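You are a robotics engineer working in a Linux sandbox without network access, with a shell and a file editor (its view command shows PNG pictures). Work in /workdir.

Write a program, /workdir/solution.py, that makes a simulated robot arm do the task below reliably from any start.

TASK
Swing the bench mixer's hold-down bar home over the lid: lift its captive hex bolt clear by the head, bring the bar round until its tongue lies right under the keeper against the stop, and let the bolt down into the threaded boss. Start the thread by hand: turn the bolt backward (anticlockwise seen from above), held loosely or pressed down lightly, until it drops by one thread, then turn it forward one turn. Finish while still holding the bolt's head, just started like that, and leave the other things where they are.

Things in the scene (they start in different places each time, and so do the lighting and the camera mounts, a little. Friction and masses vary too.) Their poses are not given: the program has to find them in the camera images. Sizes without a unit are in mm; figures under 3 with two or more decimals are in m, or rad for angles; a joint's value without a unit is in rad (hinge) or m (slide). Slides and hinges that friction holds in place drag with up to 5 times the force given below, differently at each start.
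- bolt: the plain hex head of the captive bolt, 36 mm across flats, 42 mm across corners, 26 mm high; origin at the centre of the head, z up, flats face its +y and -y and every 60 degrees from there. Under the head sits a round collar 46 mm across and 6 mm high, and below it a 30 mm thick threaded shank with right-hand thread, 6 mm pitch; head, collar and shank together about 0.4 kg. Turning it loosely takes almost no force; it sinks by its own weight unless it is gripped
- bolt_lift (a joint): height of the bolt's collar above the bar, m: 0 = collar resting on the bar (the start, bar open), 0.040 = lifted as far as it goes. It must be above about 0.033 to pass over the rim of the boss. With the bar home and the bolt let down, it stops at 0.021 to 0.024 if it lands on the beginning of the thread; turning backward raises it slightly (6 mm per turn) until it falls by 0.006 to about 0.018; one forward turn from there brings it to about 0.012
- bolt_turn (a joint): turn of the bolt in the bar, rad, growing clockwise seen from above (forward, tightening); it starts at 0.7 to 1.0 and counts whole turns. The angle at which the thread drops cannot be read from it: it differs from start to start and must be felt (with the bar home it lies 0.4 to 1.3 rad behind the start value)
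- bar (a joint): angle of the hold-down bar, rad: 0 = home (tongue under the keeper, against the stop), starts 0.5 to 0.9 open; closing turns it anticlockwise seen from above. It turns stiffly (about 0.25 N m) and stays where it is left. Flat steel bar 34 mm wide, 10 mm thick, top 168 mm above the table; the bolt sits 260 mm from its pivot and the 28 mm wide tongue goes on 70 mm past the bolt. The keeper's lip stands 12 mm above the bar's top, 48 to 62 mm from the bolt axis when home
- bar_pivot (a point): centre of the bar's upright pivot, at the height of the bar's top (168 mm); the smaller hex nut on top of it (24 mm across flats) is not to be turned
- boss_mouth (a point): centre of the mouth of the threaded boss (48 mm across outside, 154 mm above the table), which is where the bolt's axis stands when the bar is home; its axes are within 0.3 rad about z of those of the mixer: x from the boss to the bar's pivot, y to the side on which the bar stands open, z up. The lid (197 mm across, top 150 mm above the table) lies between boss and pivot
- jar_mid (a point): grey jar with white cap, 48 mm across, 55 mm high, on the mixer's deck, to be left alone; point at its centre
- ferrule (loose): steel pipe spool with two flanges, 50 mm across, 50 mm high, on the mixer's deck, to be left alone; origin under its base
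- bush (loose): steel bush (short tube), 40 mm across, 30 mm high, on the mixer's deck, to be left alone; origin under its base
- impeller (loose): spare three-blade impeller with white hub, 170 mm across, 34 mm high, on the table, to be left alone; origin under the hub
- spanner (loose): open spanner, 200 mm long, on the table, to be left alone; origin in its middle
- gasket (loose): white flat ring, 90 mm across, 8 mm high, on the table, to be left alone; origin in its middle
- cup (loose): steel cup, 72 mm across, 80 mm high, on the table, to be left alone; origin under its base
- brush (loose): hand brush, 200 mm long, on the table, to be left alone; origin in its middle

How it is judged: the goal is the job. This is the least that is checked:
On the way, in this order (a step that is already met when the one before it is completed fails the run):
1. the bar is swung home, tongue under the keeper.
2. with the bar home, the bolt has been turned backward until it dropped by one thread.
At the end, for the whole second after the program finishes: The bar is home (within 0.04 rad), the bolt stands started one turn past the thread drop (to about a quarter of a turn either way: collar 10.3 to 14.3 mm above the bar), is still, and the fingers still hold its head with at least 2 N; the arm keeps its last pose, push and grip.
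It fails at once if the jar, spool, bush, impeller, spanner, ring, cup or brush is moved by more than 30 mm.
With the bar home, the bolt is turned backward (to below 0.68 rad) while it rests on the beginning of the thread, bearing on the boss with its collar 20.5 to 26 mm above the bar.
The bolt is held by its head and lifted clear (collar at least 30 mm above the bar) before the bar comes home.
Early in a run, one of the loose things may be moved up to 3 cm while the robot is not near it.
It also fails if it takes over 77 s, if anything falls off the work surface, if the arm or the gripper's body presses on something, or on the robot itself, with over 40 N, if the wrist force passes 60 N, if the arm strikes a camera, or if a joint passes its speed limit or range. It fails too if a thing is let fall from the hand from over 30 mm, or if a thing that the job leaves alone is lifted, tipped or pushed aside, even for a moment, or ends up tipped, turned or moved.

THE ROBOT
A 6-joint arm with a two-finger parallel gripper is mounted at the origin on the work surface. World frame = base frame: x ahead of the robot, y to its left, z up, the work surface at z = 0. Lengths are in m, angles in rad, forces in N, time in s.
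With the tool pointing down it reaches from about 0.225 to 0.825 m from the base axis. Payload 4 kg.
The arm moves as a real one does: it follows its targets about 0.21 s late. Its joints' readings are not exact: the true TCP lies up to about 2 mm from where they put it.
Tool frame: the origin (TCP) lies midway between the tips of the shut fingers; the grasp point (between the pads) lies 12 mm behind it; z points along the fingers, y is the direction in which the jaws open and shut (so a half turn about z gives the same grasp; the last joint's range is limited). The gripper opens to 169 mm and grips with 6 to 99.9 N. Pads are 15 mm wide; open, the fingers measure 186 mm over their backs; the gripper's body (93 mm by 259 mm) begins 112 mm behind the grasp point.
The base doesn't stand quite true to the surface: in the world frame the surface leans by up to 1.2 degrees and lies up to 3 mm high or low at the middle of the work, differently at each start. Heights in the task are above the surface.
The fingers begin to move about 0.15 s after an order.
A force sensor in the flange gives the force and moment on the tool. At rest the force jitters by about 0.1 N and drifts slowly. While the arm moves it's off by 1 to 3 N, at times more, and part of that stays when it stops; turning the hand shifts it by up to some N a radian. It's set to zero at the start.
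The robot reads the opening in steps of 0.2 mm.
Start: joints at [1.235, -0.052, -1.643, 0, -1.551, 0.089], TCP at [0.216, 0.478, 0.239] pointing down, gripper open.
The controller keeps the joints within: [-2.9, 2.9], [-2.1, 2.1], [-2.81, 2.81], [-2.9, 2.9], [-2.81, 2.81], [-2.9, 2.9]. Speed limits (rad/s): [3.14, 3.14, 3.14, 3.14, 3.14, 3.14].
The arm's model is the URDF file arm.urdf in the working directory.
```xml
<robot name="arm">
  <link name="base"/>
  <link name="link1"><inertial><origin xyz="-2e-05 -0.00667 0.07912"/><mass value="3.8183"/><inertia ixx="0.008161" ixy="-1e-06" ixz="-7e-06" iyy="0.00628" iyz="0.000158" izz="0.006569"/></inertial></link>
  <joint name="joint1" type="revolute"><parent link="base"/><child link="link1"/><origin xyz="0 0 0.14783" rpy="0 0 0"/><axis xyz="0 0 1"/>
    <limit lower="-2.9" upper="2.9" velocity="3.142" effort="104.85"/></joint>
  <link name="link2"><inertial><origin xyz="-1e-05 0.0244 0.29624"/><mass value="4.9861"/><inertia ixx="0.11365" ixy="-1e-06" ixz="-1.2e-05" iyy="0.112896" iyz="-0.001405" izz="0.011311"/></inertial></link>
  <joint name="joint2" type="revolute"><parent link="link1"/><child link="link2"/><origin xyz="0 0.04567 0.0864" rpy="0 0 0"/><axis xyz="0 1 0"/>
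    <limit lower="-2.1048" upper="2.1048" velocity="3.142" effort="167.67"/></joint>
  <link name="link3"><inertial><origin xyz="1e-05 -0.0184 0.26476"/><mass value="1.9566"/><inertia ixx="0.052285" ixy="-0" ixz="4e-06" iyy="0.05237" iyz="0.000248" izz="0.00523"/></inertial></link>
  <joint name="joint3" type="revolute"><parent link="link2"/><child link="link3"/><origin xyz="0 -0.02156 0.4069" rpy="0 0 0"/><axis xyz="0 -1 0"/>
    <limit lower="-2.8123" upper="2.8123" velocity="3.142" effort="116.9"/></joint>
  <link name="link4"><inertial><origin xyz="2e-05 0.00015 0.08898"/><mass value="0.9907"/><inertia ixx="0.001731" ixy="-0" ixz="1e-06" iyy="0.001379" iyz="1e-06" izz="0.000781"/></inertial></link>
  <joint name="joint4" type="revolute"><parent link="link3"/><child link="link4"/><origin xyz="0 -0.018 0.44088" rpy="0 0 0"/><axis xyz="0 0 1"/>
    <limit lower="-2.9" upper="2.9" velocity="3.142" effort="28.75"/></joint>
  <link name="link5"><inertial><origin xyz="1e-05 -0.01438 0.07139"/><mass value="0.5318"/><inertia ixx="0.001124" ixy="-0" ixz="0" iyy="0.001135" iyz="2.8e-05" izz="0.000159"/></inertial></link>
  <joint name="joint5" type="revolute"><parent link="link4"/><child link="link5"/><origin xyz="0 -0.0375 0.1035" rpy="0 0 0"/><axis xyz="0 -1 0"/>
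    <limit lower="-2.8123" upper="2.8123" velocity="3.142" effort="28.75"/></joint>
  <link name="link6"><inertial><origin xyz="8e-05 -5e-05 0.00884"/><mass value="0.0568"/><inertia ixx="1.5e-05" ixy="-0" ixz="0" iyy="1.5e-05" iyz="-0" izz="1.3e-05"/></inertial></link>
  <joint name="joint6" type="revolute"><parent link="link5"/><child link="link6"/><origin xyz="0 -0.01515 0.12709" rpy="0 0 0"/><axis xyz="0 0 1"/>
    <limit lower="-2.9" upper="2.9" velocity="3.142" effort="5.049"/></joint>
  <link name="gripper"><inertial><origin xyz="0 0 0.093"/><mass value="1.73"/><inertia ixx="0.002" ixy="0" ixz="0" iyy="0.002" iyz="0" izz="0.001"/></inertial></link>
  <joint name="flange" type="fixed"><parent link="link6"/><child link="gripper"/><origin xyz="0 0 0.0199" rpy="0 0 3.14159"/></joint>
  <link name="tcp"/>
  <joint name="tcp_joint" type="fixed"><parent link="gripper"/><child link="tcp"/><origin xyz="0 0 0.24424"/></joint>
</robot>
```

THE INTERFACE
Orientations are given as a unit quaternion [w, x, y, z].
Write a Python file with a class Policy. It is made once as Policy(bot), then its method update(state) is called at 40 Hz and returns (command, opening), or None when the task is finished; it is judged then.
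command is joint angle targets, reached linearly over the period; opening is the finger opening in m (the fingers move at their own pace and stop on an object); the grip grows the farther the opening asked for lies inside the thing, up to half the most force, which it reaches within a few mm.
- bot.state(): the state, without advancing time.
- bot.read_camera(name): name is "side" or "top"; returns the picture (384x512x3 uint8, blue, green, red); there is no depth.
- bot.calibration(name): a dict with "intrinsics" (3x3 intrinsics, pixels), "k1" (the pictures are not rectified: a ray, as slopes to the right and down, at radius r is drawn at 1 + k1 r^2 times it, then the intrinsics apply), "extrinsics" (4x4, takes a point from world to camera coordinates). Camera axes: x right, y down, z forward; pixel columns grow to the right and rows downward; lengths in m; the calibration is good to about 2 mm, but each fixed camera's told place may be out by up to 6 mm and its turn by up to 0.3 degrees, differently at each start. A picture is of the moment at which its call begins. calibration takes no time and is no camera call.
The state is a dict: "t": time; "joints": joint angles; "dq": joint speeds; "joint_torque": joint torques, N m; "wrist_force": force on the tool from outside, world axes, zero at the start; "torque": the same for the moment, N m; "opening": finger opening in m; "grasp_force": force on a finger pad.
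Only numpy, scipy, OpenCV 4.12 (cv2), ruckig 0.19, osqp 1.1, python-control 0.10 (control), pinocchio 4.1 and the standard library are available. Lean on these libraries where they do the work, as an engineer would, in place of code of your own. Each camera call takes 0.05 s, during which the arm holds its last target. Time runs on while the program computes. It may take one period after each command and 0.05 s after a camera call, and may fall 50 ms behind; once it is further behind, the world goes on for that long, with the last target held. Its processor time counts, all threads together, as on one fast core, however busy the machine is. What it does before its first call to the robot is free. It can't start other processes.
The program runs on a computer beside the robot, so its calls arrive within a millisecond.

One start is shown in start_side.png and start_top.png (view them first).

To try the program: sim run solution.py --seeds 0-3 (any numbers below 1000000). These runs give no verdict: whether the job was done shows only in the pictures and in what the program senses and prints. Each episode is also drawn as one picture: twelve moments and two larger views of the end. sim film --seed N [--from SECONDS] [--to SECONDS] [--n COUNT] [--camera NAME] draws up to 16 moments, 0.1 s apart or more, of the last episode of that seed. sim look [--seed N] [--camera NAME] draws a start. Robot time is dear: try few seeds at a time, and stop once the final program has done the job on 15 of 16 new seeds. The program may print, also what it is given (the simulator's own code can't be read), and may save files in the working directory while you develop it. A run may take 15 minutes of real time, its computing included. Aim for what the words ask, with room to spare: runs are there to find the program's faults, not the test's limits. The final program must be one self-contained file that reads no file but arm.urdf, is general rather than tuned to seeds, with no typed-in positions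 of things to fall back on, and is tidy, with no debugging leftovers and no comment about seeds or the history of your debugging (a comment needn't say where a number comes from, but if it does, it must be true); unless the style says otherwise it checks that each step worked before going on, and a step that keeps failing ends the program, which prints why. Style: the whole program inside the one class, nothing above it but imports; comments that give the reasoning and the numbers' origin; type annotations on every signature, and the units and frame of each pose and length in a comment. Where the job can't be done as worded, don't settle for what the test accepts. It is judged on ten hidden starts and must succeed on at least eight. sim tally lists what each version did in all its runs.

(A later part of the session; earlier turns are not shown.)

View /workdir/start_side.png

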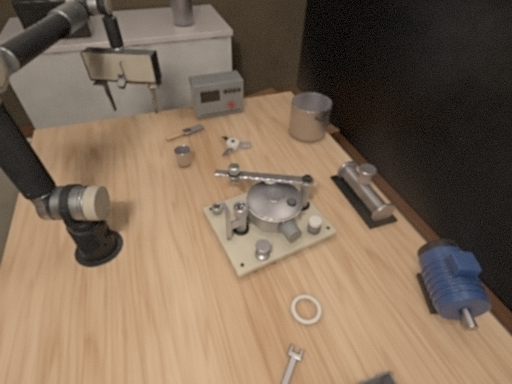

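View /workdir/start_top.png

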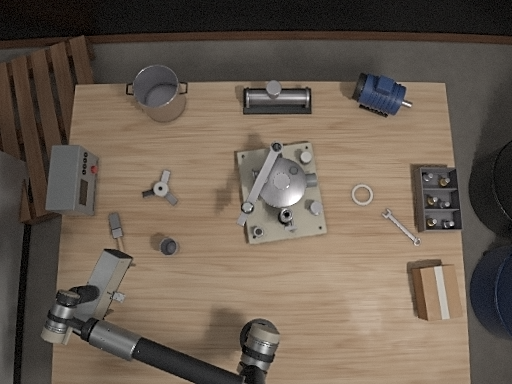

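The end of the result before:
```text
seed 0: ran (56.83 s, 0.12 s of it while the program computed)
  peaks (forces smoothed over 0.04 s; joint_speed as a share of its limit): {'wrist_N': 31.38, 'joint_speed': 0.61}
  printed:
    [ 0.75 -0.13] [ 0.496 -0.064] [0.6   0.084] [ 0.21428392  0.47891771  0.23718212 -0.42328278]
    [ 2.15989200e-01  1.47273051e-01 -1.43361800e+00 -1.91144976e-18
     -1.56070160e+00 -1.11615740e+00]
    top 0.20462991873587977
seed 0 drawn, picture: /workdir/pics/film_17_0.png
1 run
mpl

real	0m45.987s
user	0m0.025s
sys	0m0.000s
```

```bash
cd /workdir; cat > dev/plot.py <<'E'
import sys,numpy as np,matplotlib;matplotlib.use('Agg');import matplotlib.pyplot as P
L=np.load(sys.argv[1]);a,b=map(float,sys.argv[2:4]);L=L[(L[:,0]>a)&(L[:,0]<b)];t=L[:,0]
f,A=P.subplots(7,1,figsize=(19,15),sharex=True)
A[0].plot(t,L[:,[4,8]]*1e3);A[0].set_ylabel('z')
A[1].plot(t,(L[:,6:9]-L[:,2:5])*1e3);A[1].set_ylim(-4,4);A[1].set_ylabel('meas-cmd')
A[2].plot(t,L[:,10:13]);A[2].set_ylabel('F');A[3].plot(t,L[:,13:16]);A[3].set_ylabel('M')
A[4].plot(t,L[:,16:18]*1e3);A[4].plot(t,L[:,18]);A[4].set_ylim(0,72)
A[5].plot(t,L[:,5]);A[5].plot(t,L[:,5]+np.angle(np.exp(1j*(L[:,9]-L[:,5]))));A[5].set_ylabel('yaw')
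A[6].plot(t,(L[:,2:4]-L[-1,2:4])*1e3);A[6].plot(t,(L[:,6:8]-L[-1,2:4])*1e3,':');A[6].set_ylim(-12,12)
for x in A:x.grid();x.xaxis.set_major_locator(matplotlib.ticker.MaxNLocator(30))
P.tight_layout();P.savefig('z.png',dpi=90)
E
python3 dev/plot.py data/exp.npy 3.5 60
```

View /workdir/z.png

View /workdir/pics/film_17_0.png

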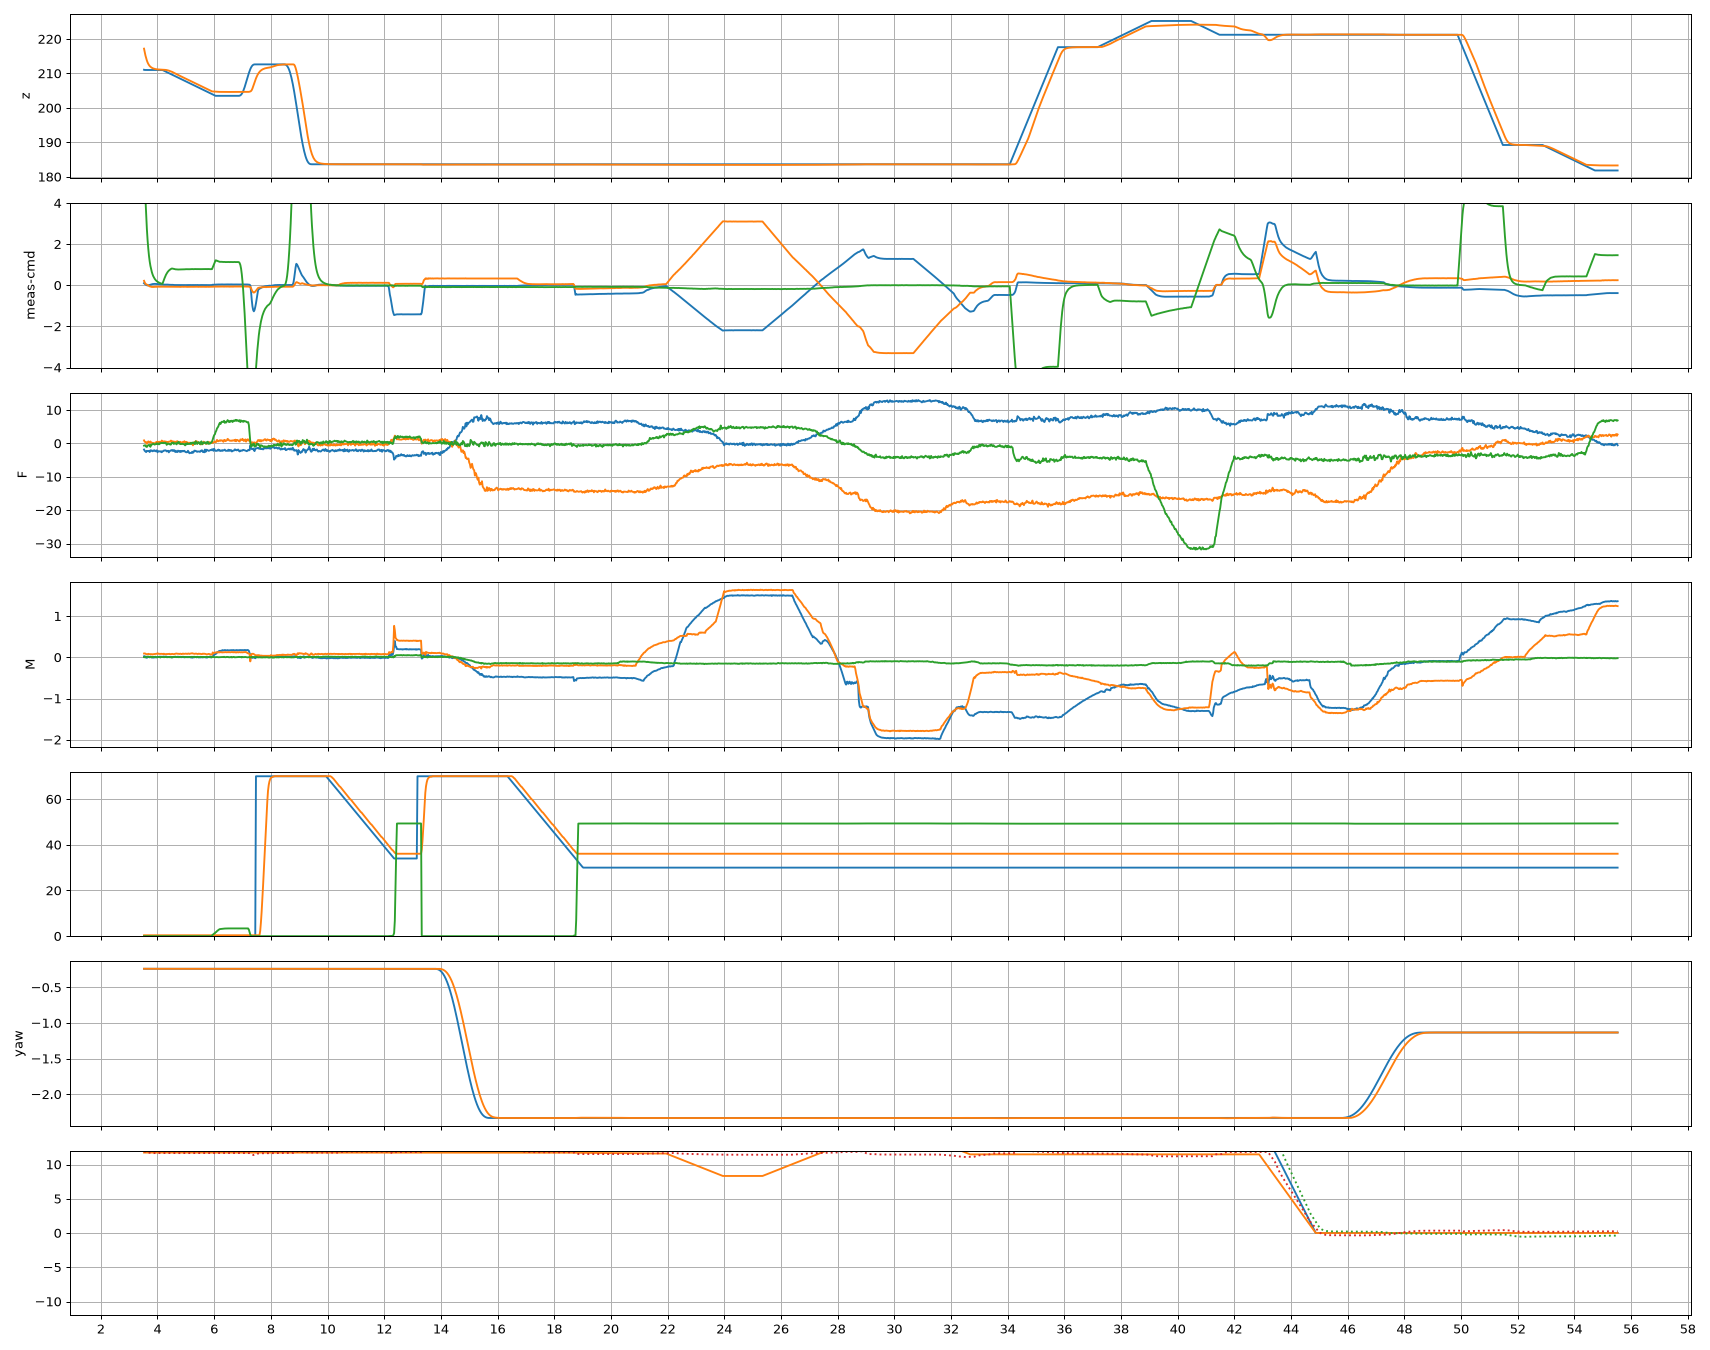

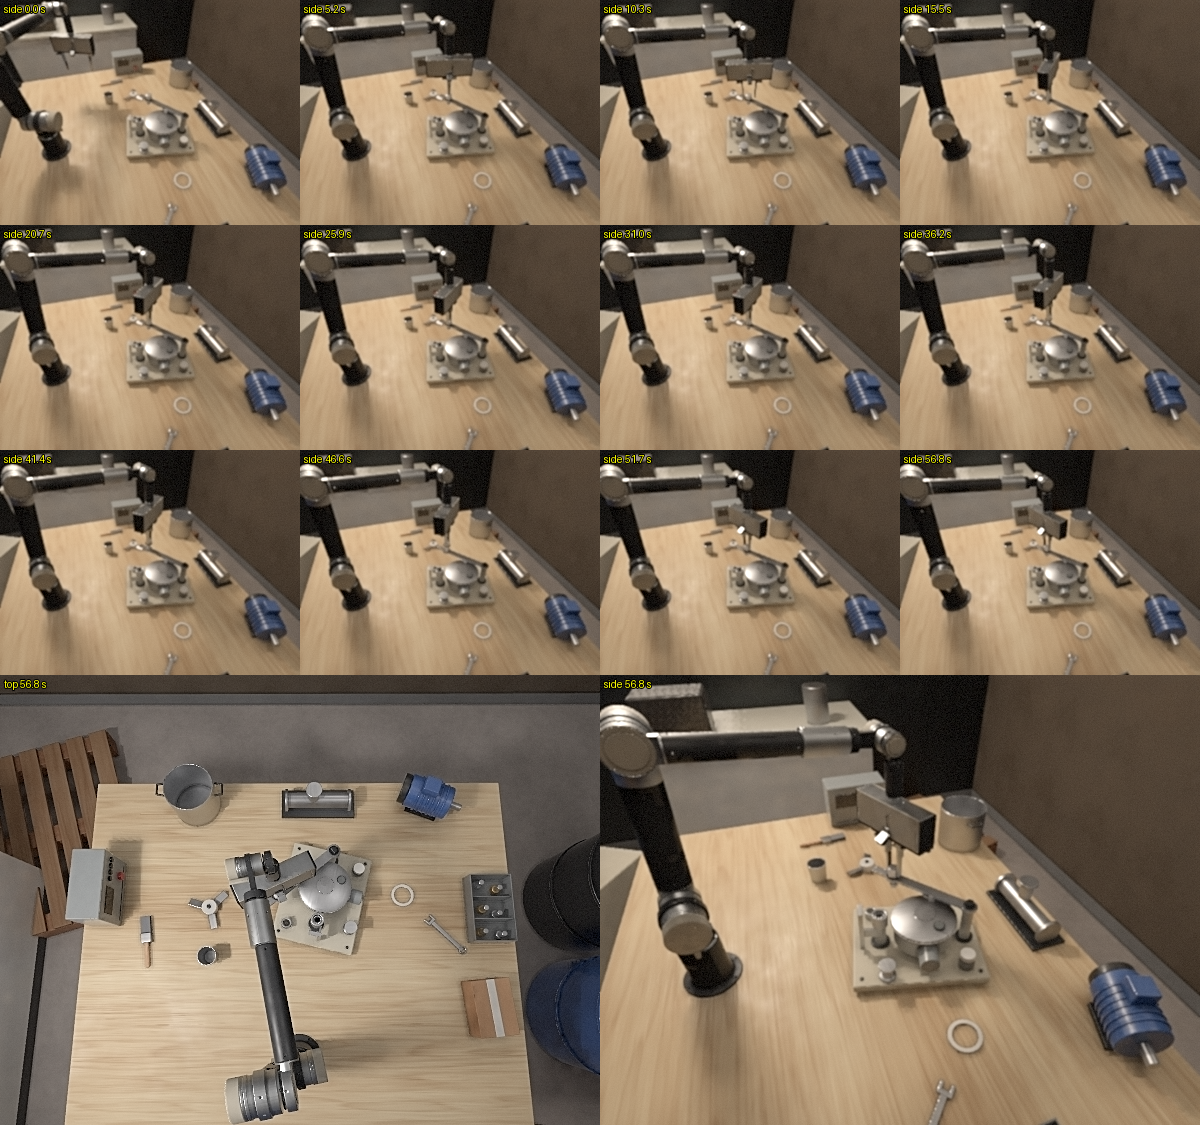

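```bash
cd /workdir; cat > solution.py <<'E'
from collections import deque
from collections.abc import Generator, Iterator
from itertools import product
from typing import Any

import cv2
import numpy as np
import pinocchio as pin
from ruckig import InputParameter, Ruckig, Trajectory
from scipy import ndimage


class Policy:
    """Swing the mixer's hold-down bar home and start its captive bolt.

    The top camera finds pivot, boss and bolt, but its calibration may put them
    13 mm out (6 mm, plus 0.3 degrees at 1.4 m), so all that is finer is felt.
    Heights are felt with the vertical wrist force. The sideways force reading
    shifts too much as the hand turns; but the arm is soft sideways (about
    3 N/mm, measured), so its joint readings show where the bolt pulls it.

    Units are m, rad, N and s. Points are in the world frame, and angles run
    anticlockwise seen from above, from world x. A "pose" is [x, y, z, yaw] of
    the TCP, tool pointing down, yaw being the direction in which the jaws open.
    The steps are generators that yield once per control period; a step that
    fails raises RuntimeError, which ends the program with the reason printed.
    """

    DT = 0.025  # s, control period
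    SETTLE = 0.4  # s, about twice the arm's lag
    JOINT_SPEED = 2.8  # rad/s, 90 % of the joints' limit
    FORCE_LIMIT = 40.0  # N, vertical; two thirds of what the wrist may take

    # The mixer, from the task's description.
    BAR_TOP = 0.168  # m above the table
    BOSS_TOP = 0.154  # m above the table
    HEAD_TOP = 0.200  # m above the table: bar, 6 mm collar, 26 mm head
    BAR_LENGTH = 0.260  # m, pivot to bolt
    FLATS = 0.036  # m across the head's flats
    SIXTH = np.pi / 3  # rad from one flat to the next
    START_TURN = 0.85  # rad clockwise in the bar, middle of 0.7 to 1.0
    PITCH = 0.006  # m per turn
    LEAD = PITCH / (2 * np.pi)  # m per rad
    FULL_LIFT = 0.040  # m, collar above bar at the bolt's upper stop
    STARTED_LIFT = 0.0123  # m, collar above bar, middle of 10.3 to 14.3 mm

    # The plan view into which the top picture is redrawn: the table ahead.
    PLAN_LOW = np.array([0.15, -0.5])  # m, world x and y
    PLAN_HIGH = np.array([0.95, 0.5])  # m, world x and y
    CELL = 0.002  # m, about half a camera pixel

    GRIP_DEPTH = 0.021  # m, fingertips below the head's top: 5 mm above the collar
    GRIP = FLATS - 0.003  # m, opening asked for to get the full grip
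    TOUCH = 4.0  # N, above the sensor's 1 to 3 N error in motion
    CREEP = 0.004  # m/s; with the arm's lag it overruns a touch by under 1 mm
    BEARING = 7.0  # N on the thread: the bolt's 4 N weight and a light press
    YIELD_RATE = 3.0  # 1/s, at which the target gives way to a sideways pull

    def __init__(self, bot: Any) -> None:
        cv2.setNumThreads(1)
        self.model = pin.buildModelFromUrdf("arm.urdf")
        self.data = self.model.createData()
        self.tcp = self.model.getFrameId("tcp")
        self.bot = bot
        self.state = bot.state()
        self.joints = np.array(self.state["joints"])  # rad, last target
        self.pose = self.forward(self.joints)  # world pose, as read
        self.target = self.pose.copy()  # world pose, as ordered
        self.opening = float(self.state["opening"])  # m, as ordered
        self.forces: deque[float] = deque(maxlen=40)  # N, world z, the last second
        self.pivot = np.zeros(2)  # m, world x and y; set once it has been seen
        self.rest_z = 0.0  # m, world z of the TCP when the held collar is on the bar
        self.steps = self.run()

    def update(self, state: dict[str, Any]) -> tuple[np.ndarray, float] | None:
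        """Advance the job by one period; gives joint targets (rad) and opening (m)."""
        self.state = state
        self.pose = self.forward(np.asarray(state["joints"]))
        self.pose[3] = self.target[3] + self.wrap(self.pose[3] - self.target[3])
        self.forces.append(float(state["wrist_force"][2]))
        try:
            self.require(abs(self.force()) < self.FORCE_LIMIT, "the wrist force is too high")
            next(self.steps)
            self.joints = self.inverse(self.target)
        except StopIteration:
            return None
        except RuntimeError as error:
            print(f"Gave up at {state['t']:.1f} s: {error}.")
            return None
        return self.joints, self.opening

    # ------------------------------------------------------------------ the job

    def run(self) -> Iterator[None]:
        """The whole job, step by step."""
        pivot, boss, bolt = yield from self.look()  # m, world x and y
        # Flats face the bolt's y, which is the bar's y turned by START_TURN. Two
        # flats further clockwise the jaws stand nearly across the bar, and the
        # last joint will be near the middle of its range with the bar home.
        yaw = self.heading(pivot - bolt) + np.pi / 2 - self.START_TURN - 2 * self.SIXTH
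        yield from self.feel_head(bolt, yaw)
        yield from self.take_head()
        # The camera's error is nearly the same at the pivot as at the bolt.
        self.pivot = pivot + self.pose[:2] - bolt
        swing = self.wrap(self.heading(boss - pivot) - self.heading(bolt - pivot))
        yield from self.swing_home(swing)
        home = self.pose[:2].copy()  # m, world x and y
        hanging = yield from self.let_down()
        drop_yaw = yield from self.turn_backward(hanging)
        yield from self.turn_forward(2 * np.pi + self.target[3] - drop_yaw, hanging)

        self.require_held()
        # 5 mm is half of the 0.04 rad allowed to the bar; 2 mm is the collar's tolerance.
        self.require(np.linalg.norm(self.pose[:2] - home) < 0.005, "the bar has left its stop")
        collar = f"collar {1000 * self.lift():.1f} mm above the bar"
        self.require(abs(self.lift() - self.STARTED_LIFT) < 0.002, f"bolt not started, {collar}")
        print(f"Bar home and bolt started one turn, {collar}.")

    def feel_head(self, bolt: np.ndarray, yaw: float) -> Iterator[None]:
        """Learn the head's height by touching it with shut fingers (bolt: m, world x, y)."""
        # The table's lean and offset may put the head 7 mm off its nominal height,
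        # and the joint readings 2 mm more.
        doubt = 0.011  # m
        self.opening = 0.0
        yield from self.move(np.r_[bolt, self.HEAD_TOP + 0.04, yaw], speed=0.3)
        yield from self.move_z(self.HEAD_TOP + doubt)
        free = yield from self.rest()
        found = yield from self.touch(self.HEAD_TOP - doubt, free)
        self.require(found, "the bolt's head is not where the camera saw it")
        self.rest_z = self.pose[2] - self.GRIP_DEPTH
        yield from self.move_z(self.pose[2] + 0.006)

    def take_head(self) -> Iterator[None]:
        """Grip the head with the tool's axis on the bolt's, so that it turns true.

        A grip centres the hand along the jaws only. Two trial grips, a sixth of
        a turn apart, give two lines, and the bolt's axis is where they cross.
        """
        wide = 0.075  # m: 42 mm across corners and the camera's error either side
        yaw = self.target[3]
        yield from self.release(wide)
        yield from self.move_z(self.rest_z)
        yield from self.grip()
        first = self.pose[:2].copy()  # m, world x and y
        yield from self.release(wide)
        yield from self.move(np.r_[first, self.rest_z, yaw + self.SIXTH])
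        yield from self.grip()
        along, jaws = self.direction(yaw + np.pi / 2), self.direction(yaw + self.SIXTH)
        axis = first + along * ((self.pose[:2] - first) @ jaws) / (along @ jaws)
        yield from self.release(0.058)
        yield from self.move(np.r_[axis, self.rest_z, yaw])
        yield from self.grip_flats()

    def swing_home(self, swing: float) -> Iterator[None]:
        """Lift the bolt and bring the bar to its stop, about `swing` rad away."""
        # The table's lean can change the bar's height by 5 mm along the arc, and
        # only 7 mm lie between the boss's rim and the bolt's upper stop. So go well
        # below that stop at first, and feel for it shortly before the boss.
        before_boss = 0.22  # rad: radii of boss and shank (39 mm), camera's error, 5 mm
        before_stop = 0.06  # rad: the camera's error, and a little more
        yield from self.move_z(self.rest_z + 0.034)
        yield from self.swing_by(swing - before_boss)
        yield from self.feel_upper_stop()
        yield from self.swing_by(before_boss - before_stop)

        # At 10 mm/s the hand trails by 2 mm, and the bar's drag (5 N at most) adds
        # under 2 mm. When it trails by 5 mm, the stop is holding it.
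        step = 0.010 * self.DT / self.BAR_LENGTH  # rad per period
        beyond = -before_stop  # rad past where the camera saw home
        while np.linalg.norm(self.target[:2] - self.pose[:2]) < 0.005:
            self.require(beyond < 0.1, "the bar met no stop")
            self.advance_bar(step)
            beyond += step
            yield
        yield from self.move(np.r_[self.pose[:2], self.target[2:]])
        # Whether this is truly home shows when the bolt goes into the boss; that
        # needs the collar's height as it is here.
        yield from self.feel_upper_stop()

    def feel_upper_stop(self) -> Iterator[None]:
        """Gauge the bar's height by the bolt's upper stop, and end 2.5 mm below it."""
        hanging = yield from self.rest()
        found = yield from self.touch(self.rest_z + self.FULL_LIFT + 0.008, hanging)
        self.require(found, "the bolt did not come up to its stop")
        self.require_held()
        self.rest_z = self.pose[2] - self.FULL_LIFT
        yield from self.move_z(self.pose[2] - 0.0025)

    def let_down(self) -> Generator[None, None, float]:
        """Set the bolt on its thread; gives the force read while it hung free (N, world z)."""
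        yield from self.move_z(self.rest_z + 0.035)  # just above the rim
        hanging = yield from self.rest()
        on_rim = yield from self.touch(self.rest_z + 0.027, hanging)
        self.require(not on_rim, "the bolt landed on the boss's rim, so the bar is not home")
        hanging = yield from self.rest()
        found = yield from self.touch(self.rest_z + 0.014, hanging)
        # The thread begins at 21 to 24 mm; after the drop the collar is at 18 mm.
        self.require(found and self.lift() > 0.020, "the bolt missed the beginning of the thread")
        return hanging

    def turn_backward(self, hanging: float) -> Generator[None, None, float]:
        """Turn back, pressing lightly, until the bolt drops; gives the yaw there (rad, world).

        When the thread's end passes, the bolt hangs in the fingers again and the
        force falls by BEARING. The hand then stops turning and follows it down.
        """
        speed = 0.35  # rad/s; the arm's lag then overruns the drop by under 0.1 rad
        limit = self.target[3] + 1.8  # rad: the drop lies 1.3 rad back at most
        while self.target[3] < limit:
            for _ in range(round(1.0 / self.DT)):
                self.screw(0.0, hanging)
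                yield
            while self.target[3] < limit:
                self.screw(speed * self.DT, hanging)
                yield
                if self.force() - hanging < 0.35 * self.BEARING:
                    break
            yaw = self.pose[3]
            found = yield from self.touch(self.rest_z + 0.014, hanging)
            self.require(found, "the bolt found no thread to rest on")
            if self.lift() < 0.020:
                return yaw
        raise RuntimeError("the bolt did not drop when turned backward")

    def turn_forward(self, angle: float, hanging: float) -> Iterator[None]:
        """Screw the bolt in by `angle` rad, in two strokes: the wrist has less than a turn."""
        for stroke in range(2):
            if stroke:
                # The thread carries the bolt meanwhile. At 54 mm the fingers clear
                # the head's corners by 6 mm and the keeper by over 10 mm.
                yield from self.release(0.054)
                yield from self.move(np.r_[self.pose[:3], self.target[3] + np.pi])
                yield from self.grip_flats()
            for step in self.ramp(angle / 2, 1.0, 2.0):
                self.screw(-step, hanging)
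                # A well started thread takes almost no torque.
                self.require(abs(self.state["torque"][2]) < 1.5, "the thread binds")
                yield
            yield from self.rest()

    # --------------------------------------------------------------- handwork

    def grip(self) -> Iterator[None]:
        """Shut the fingers slowly and let the head pull the hand to its middle."""
        yield from self.rest()
        jaws = self.direction(self.target[3])
        speed = 0.02  # m/s; the hand then trails a finger by 3 mm, about 10 N
        for _ in range(round(((self.opening - self.GRIP) / speed + 0.5) / self.DT)):
            self.opening = max(self.GRIP, self.opening - speed * self.DT)
            self.target[:2] += jaws * (self.give() @ jaws)
            yield
        self.require(self.state["grasp_force"] > 5.0, "the fingers closed on nothing")

    def grip_flats(self) -> Iterator[None]:
        """Grip the head squarely; if its corners catch, try a little to either side."""
        yield from self.grip()
        for turn in (0.15, -0.30):  # rad: the spread of the bolt's start angle
            if self.held():
                break
            yield from self.release(0.054)
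            yield from self.move(self.target + [0.0, 0.0, 0.0, turn])
            yield from self.grip()
        self.require_held()

    def release(self, opening: float) -> Iterator[None]:
        """Open the fingers to `opening` (m)."""
        self.opening = opening
        for _ in range(round(2.0 / self.DT)):
            yield
            if abs(self.state["opening"] - opening) < 0.001:
                return
        raise RuntimeError("the fingers did not open")

    def touch(self, end_z: float, free: float) -> Generator[None, None, bool]:
        """Creep towards `end_z` (m, world); tell whether something stopped the hand.

        `free` is the force read without contact (N, world z).
        """
        sign = np.sign(end_z - self.target[2])
        while sign * (end_z - self.target[2]) > 0:
            self.target[2] += sign * self.CREEP * self.DT
            yield
            if sign * (free - self.force()) > self.TOUCH:
                # A true touch grows as the arm catches up; a jolt of the sensor passes.
                yield from self.wait(0.2)
                if sign * (free - self.force()) > self.TOUCH:
                    return True
        return False

    def screw(self, turn: float, hanging: float) -> None:
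        """Turn the target by `turn` rad (backward is positive), riding on the thread.

        The height follows the pitch, trimmed to keep BEARING on the thread.
        """
        gain = 0.0002  # m/s per N: gentle for 10 N/mm and 0.21 s of lag
        excess = self.force() - hanging - self.BEARING  # N
        self.target[:2] += self.give()
        self.target[2] += turn * self.LEAD + gain * excess * self.DT
        self.target[3] += turn

    def swing_by(self, angle: float) -> Iterator[None]:
        """Close the bar by `angle` rad."""
        for step in self.ramp(angle, 0.22, 0.5):
            self.advance_bar(step)
            # At this speed the lag alone makes the hand trail by 12 mm.
            trail = np.linalg.norm(self.target[:2] - self.pose[:2])  # m
            self.require(trail < 0.019, "the bar is blocked on its way home")
            yield
        yield from self.wait(self.SETTLE)

    def advance_bar(self, angle: float) -> None:
        """Move the target `angle` rad round the pivot, at the radius that the bar dictates.

        The hand turns with the bar, so that the bolt does not turn in it.
        """
        arm = self.target[:2] - self.pivot  # m, world axes
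        radius = np.linalg.norm(arm)
        radius += self.YIELD_RATE * self.DT * (np.linalg.norm(self.pose[:2] - self.pivot) - radius)
        self.target[:2] = self.pivot + radius * self.direction(self.heading(arm) + angle)
        self.target[3] += angle

    def give(self) -> np.ndarray:
        """This period's step towards where the hand is being pulled (m, world x and y)."""
        return self.YIELD_RATE * self.DT * (self.pose[:2] - self.target[:2])

    def force(self, periods: int = 3) -> float:
        """Upward force on the tool (N, world z), averaged over the last periods."""
        return float(np.mean(list(self.forces)[-periods:]))

    def lift(self) -> float:
        """Height of the held bolt's collar above the bar (m)."""
        return self.pose[2] - self.rest_z

    def held(self) -> bool:
        """Whether the fingers press on two flats; 1 mm too wide is 3 degrees askew."""
        return self.state["grasp_force"] > 10.0 and abs(self.state["opening"] - self.FLATS) < 0.001

    def require_held(self) -> None:
        """Give up unless the head is in the hand."""
        self.require(self.held(), "the fingers do not hold the head by its flats")

    @staticmethod
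    def require(condition: bool, reason: str) -> None:
        """Give up, for this reason, unless the condition holds."""
        if not condition:
            raise RuntimeError(reason)

    # ----------------------------------------------------------------- motion

    def wait(self, seconds: float) -> Iterator[None]:
        """Hold the target."""
        for _ in range(round(seconds / self.DT)):
            yield

    def rest(self) -> Generator[None, None, float]:
        """Let the arm come to rest; gives the force read then (N, world z)."""
        yield from self.wait(self.SETTLE + 0.1)
        return self.force(6)

    def move(self, goal: np.ndarray, speed: float = 0.05) -> Iterator[None]:
        """Move the target straight to `goal` (world pose) at up to `speed` m/s and 1.8 rad/s."""
        way = goal - self.target
        seconds = max(np.linalg.norm(way[:3]) / speed, abs(way[3]) / 1.8, 1e-3)
        for step in self.ramp(seconds, 1.0, 3.0):
            self.target += way * step / seconds
            yield

    def move_z(self, z: float) -> Iterator[None]:
        """Move the target straight up or down to `z` (m, world)."""
        yield from self.move(np.r_[self.target[:2], z, self.target[3]])

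    def ramp(self, distance: float, speed: float, acceleration: float) -> np.ndarray:
        """Steps per period of a jerk-limited move from rest to rest, in the caller's unit."""
        request, path = InputParameter(1), Trajectory(1)
        request.current_position, request.target_position = [0.0], [distance]
        request.max_velocity, request.max_acceleration = [speed], [acceleration]
        request.max_jerk = [acceleration / 0.15]  # full acceleration within 0.15 s
        Ruckig(1).calculate(request, path)
        times = np.linspace(0.0, path.duration, int(path.duration / self.DT) + 2)
        return np.diff([path.at_time(t)[0][0] for t in times])

    def forward(self, joints: np.ndarray) -> np.ndarray:
        """World pose of the TCP at these joint angles (rad)."""
        pin.framesForwardKinematics(self.model, self.data, joints)
        frame = self.data.oMf[self.tcp]
        return np.r_[frame.translation, self.heading(frame.rotation[:2, 1])]

    def inverse(self, pose: np.ndarray) -> np.ndarray:
        """Next joint target (rad) for a world pose, by Newton steps from the last one."""
        c, s = self.direction(pose[3])
        rotation = np.array([[-s, c, 0.0], [c, s, 0.0], [0.0, 0.0, -1.0]])  # tool to world
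        joints = self.joints.copy()
        for _ in range(4):
            jacobian = pin.computeFrameJacobian(
                self.model, self.data, joints, self.tcp, pin.LOCAL_WORLD_ALIGNED)
            frame = pin.updateFramePlacement(self.model, self.data, self.tcp)
            error = np.r_[pose[:3] - frame.translation, pin.log3(rotation @ frame.rotation.T)]
            joints += np.linalg.solve(jacobian, error)
        in_range = np.all(np.abs(joints) < self.model.upperPositionLimit - 0.03)
        self.require(in_range and np.abs(error).max() < 1e-4, "the pose is out of reach")
        most = self.JOINT_SPEED * self.DT
        return self.joints + np.clip(joints - self.joints, -most, most)

    @staticmethod
    def heading(vector: np.ndarray) -> float:
        """Angle (rad) of a vector in world x and y."""
        return float(np.arctan2(vector[1], vector[0]))

    @staticmethod
    def direction(angle: float) -> np.ndarray:
        """Unit vector in world x and y at this angle (rad)."""
        return np.array([np.cos(angle), np.sin(angle)])

    @staticmethod
    def wrap(angle: float) -> float:
        """The same angle (rad) within half a turn of zero."""
        return (angle + np.pi) % (2 * np.pi) - np.pi

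    # ----------------------------------------------------------------- vision

    def look(self) -> Generator[None, None, np.ndarray]:
        """Find pivot, boss and bolt (rows; m, world x and y), trying three times."""
        for _ in range(3):
            pictures = [self.bot.read_camera("top") for _ in range(3)]  # to average noise
            found = self.find_mixer(np.mean(pictures, axis=0, dtype=np.float32))
            yield
            if found is not None:
                return found
        raise RuntimeError("the top camera does not show the mixer with its bar open")

    def find_mixer(self, picture: np.ndarray) -> np.ndarray | None:
        """Pivot, boss and bolt (rows; m, world x and y) in a top picture, if they show.

        The pivot's nut and the boss's hole are dark discs in bright rings, and the
        head is a bright disc in its dark collar. Other things look like these too,
        so the three must stand as they do on the mixer, with lid and bar between.
        """
        # Logarithms make contrasts independent of the lighting; the offsets keep the
        # noise of black down. Steel is bluer than deck and wood, in shadow too.
        bright = np.log(picture.mean(axis=2) + 20)
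        blue = np.log((picture[..., 0] + 5) / (picture[..., 1:].mean(axis=2) + 5))
        steel = self.plan_view(blue, self.BAR_TOP)
        # Radii (m) as these parts appear in the plan view.
        lids = self.contrast(steel, 0.090, 0.105, 0.130)
        nuts = -self.contrast(self.plan_view(bright, self.BAR_TOP + 0.007), 0.015, 0.019, 0.024)
        holes = -self.contrast(self.plan_view(bright, self.BOSS_TOP), 0.011, 0.017, 0.023)
        heads = self.contrast(self.plan_view(bright, self.HEAD_TOP), 0.016, 0.021, 0.025)

        bosses, bolts = self.peaks(holes), self.peaks(heads)
        best, best_score = None, 1.6  # the mixer scores over 2
        for pivot in self.peaks(nuts):
            # 12 mm is three camera pixels.
            near = [points[abs(np.linalg.norm(points - pivot, axis=1) - self.BAR_LENGTH) < 0.012]
                    for points in (bosses, bolts)]
            for boss, bolt in product(*near):
                angle = self.heading(bolt - pivot)
                if not 0.4 < self.wrap(self.heading(boss - pivot) - angle) < 1.0:
                    continue  # the bar starts 0.5 to 0.9 rad open
                on_bar = pivot + np.outer(np.linspace(0.04, 0.22, 20), self.direction(angle))
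                beside = on_bar + 0.03 * self.direction(angle - np.pi / 2)  # away from the lid
                bar = self.sample(steel, on_bar) - self.sample(steel, beside)
                lid = self.sample(lids, (pivot + boss) / 2)
                # Spots are capped so that a strong one cannot carry two weak ones;
                # contrasts of colour are about a quarter of those of brightness.
                spots = self.sample(nuts, pivot), self.sample(holes, boss), self.sample(heads, bolt)
                score = np.minimum(spots, 0.5).sum() + 4 * (bar + lid)
                if score > best_score:
                    best, best_score = np.array([pivot, boss, bolt]), score
        return best

    def plan_view(self, image: np.ndarray, z: float) -> np.ndarray:
        """Redraw a top picture on the level plane at `z` (m, world); rows are x, columns y."""
        camera = self.bot.calibration("top")
        x, y = (np.arange(low, high, self.CELL, dtype=np.float32)
                for low, high in zip(self.PLAN_LOW, self.PLAN_HIGH))
        right, down, depth = (row[0] * x[:, None] + row[1] * y + row[2] * z + row[3]
                              for row in np.float32(camera["extrinsics"]))  # m, camera frame
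        scale = (1 + camera["k1"] * (right**2 + down**2) / depth**2) / depth
        (fx, _, cx), (_, fy, cy), _ = camera["intrinsics"]
        columns, rows = np.float32(fx * right * scale + cx), np.float32(fy * down * scale + cy)
        return cv2.remap(image, columns, rows, cv2.INTER_LINEAR, borderMode=cv2.BORDER_REPLICATE)

    def contrast(self, plan: np.ndarray, radius: float, inner: float, outer: float) -> np.ndarray:
        """Mean in a disc less the mean in a ring round it (radii in m), all over a plan view."""
        n = int(outer / self.CELL) + 2
        distance = np.hypot(*np.mgrid[-n:n + 1, -n:n + 1])  # cells
        disc, hole, whole = (np.clip(r / self.CELL - distance + 0.5, 0, 1)
                             for r in (radius, inner, outer))
        ring = whole - hole
        return cv2.filter2D(plan, -1, np.float32(disc / disc.sum() - ring / ring.sum()))

    def peaks(self, plan: np.ndarray) -> np.ndarray:
        """The 40 highest local maxima of a plan view (rows; m, world x and y)."""
        cells = np.argwhere(plan == cv2.dilate(plan, np.ones((11, 11), np.uint8)))
        return self.PLAN_LOW + self.CELL * cells[np.argsort(-plan[tuple(cells.T)])[:40]]

    def sample(self, plan: np.ndarray, points: np.ndarray) -> float:
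        """Mean of a plan view at one or more points (m, world x and y)."""
        cells = (np.atleast_2d(points) - self.PLAN_LOW) / self.CELL
        return float(ndimage.map_coordinates(plan, cells.T, order=1).mean())
E
cat > dev/wrap.py <<'E'

Base=Policy
class Policy(Base):
    def __init__(s,bot):
        import hashlib
        s.log=[];super().__init__(bot);s.key=hashlib.md5(np.array(bot.calibration('top')['extrinsics']).tobytes()).hexdigest()[:6];print('key',s.key)
    def update(s,st):
        r=super().update(st)
        s.log.append(np.r_[st['t'],0,s.target,s.pose,st['wrist_force'],st['torque'],s.opening,st['opening'],st['grasp_force'],st['joints']])
        if r is None:
            np.save(f'data/l_{s.key}.npy',s.log)
        return r
def _w(n):
    f=getattr(Base,n)
    def g(s,*a,**k):
        r=yield from f(s,*a,**k)
        print(f"{s.state['t']:5.1f} {n:15s} xyz {np.round(s.pose[:3]*1e3,1)} yaw {s.pose[3]:.2f} q6 {s.joints[5]:.2f} lift {s.lift()*1e3:.1f} op {s.state['opening']*1e3:.1f} Fz {s.force():.1f}", '' if r is None else np.round(r,3).tolist())
        return r
    setattr(Policy,n,g)
for n in 'look feel_head grip feel_upper_stop let_down turn_backward turn_forward'.split():_w(n)
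E
cat > dev/go.sh <<'E'
cd /workdir; cat solution.py dev/wrap.py > dev/logged.py; sim run dev/logged.py --seeds $1 | tee o.txt
python3 - <<'P'
import re,os
for s,k in re.findall(r'seed (\d+):.*?key (\w+)',open('o.txt').read(),re.S):
    if os.path.exists(f'data/l_{k}.npy'): os.rename(f'data/l_{k}.npy',f'data/l{s}.npy')
P
E
bash dev/go.sh 0-1; python3 dev/plot.py data/l1.npy 3 77
```

View /workdir/z.png

```text
seed 0: stopped at 0.15 s: the program stopped with an error, or used up its computing time (0.15 s)
  peaks (forces smoothed over 0.04 s; joint_speed as a share of its limit): {'wrist_N': 0.02, 'joint_speed': 0.0}
  printed:
    Traceback (most recent call last):
      File "/workdir/dev/logged.py", line 508, in update
        r=super().update(st)
      File "/workdir/dev/logged.py", line 83, in update
        next(self.steps)
        ~~~~^^^^^^^^^^^^
      File "/workdir/dev/logged.py", line 96, in run
        pivot, boss, bolt = yield from self.look()  # m, world x and y
                            ^^^^^^^^^^^^^^^^^^^^^^
      File "/workdir/dev/logged.py", line 516, in g
        r=yield from f(s,*a,**k)
          ^^^^^^^^^^^^^^^^^^^^^^
      File "/workdir/dev/logged.py", line 425, in look
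        found = self.find_mixer(np.mean(pictures, axis=0, dtype=np.float32))
      File "/workdir/dev/logged.py", line 442, in find_mixer
        steel = self.plan_view(blue, self.BAR_TOP)
      File "/workdir/dev/logged.py", line 476, in plan_view
        right, down, depth = (row[0] * x[:, None] + row[1] * y + row[2] * z + row[3]
        ^^^^^^^^^^^^^^^^^^
    ValueError: too many values to unpack (expected 3)
    key f35ce3
seed 1: stopped at 0.15 s: the program stopped with an error, or used up its computing time (0.15 s)
  peaks (forces smoothed over 0.04 s; joint_speed as a share of its limit): {'wrist_N': 0.02, 'joint_speed': 0.0}
  printed:
    Traceback (most recent call last):
      File "/workdir/dev/logged.py", line 508, in update
        r=super().update(st)
      File "/workdir/dev/logged.py", line 83, in update
        next(self.steps)
        ~~~~^^^^^^^^^^^^
      File "/workdir/dev/logged.py", line 96, in run
        pivot, boss, bolt = yield from self.look()  # m, world x and y
                            ^^^^^^^^^^^^^^^^^^^^^^
      File "/workdir/dev/logged.py", line 516, in g
        r=yield from f(s,*a,**k)
          ^^^^^^^^^^^^^^^^^^^^^^
      File "/workdir/dev/logged.py", line 425, in look
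        found = self.find_mixer(np.mean(pictures, axis=0, dtype=np.float32))
      File "/workdir/dev/logged.py", line 442, in find_mixer
        steel = self.plan_view(blue, self.BAR_TOP)
      File "/workdir/dev/logged.py", line 476, in plan_view
        right, down, depth = (row[0] * x[:, None] + row[1] * y + row[2] * z + row[3]
        ^^^^^^^^^^^^^^^^^^
    ValueError: too many values to unpack (expected 3)
    key 7ee5be
2 run
Traceback (most recent call last):
  File "/workdir/dev/plot.py", line 2, in <module>
    L=np.load(sys.argv[1]);a,b=map(float,sys.argv[2:4]);L=L[(L[:,0]>a)&(L[:,0]<b)];t=L[:,0]
FileNotFoundError: [Errno 2] No such file or directory: 'data/l1.npy'
```

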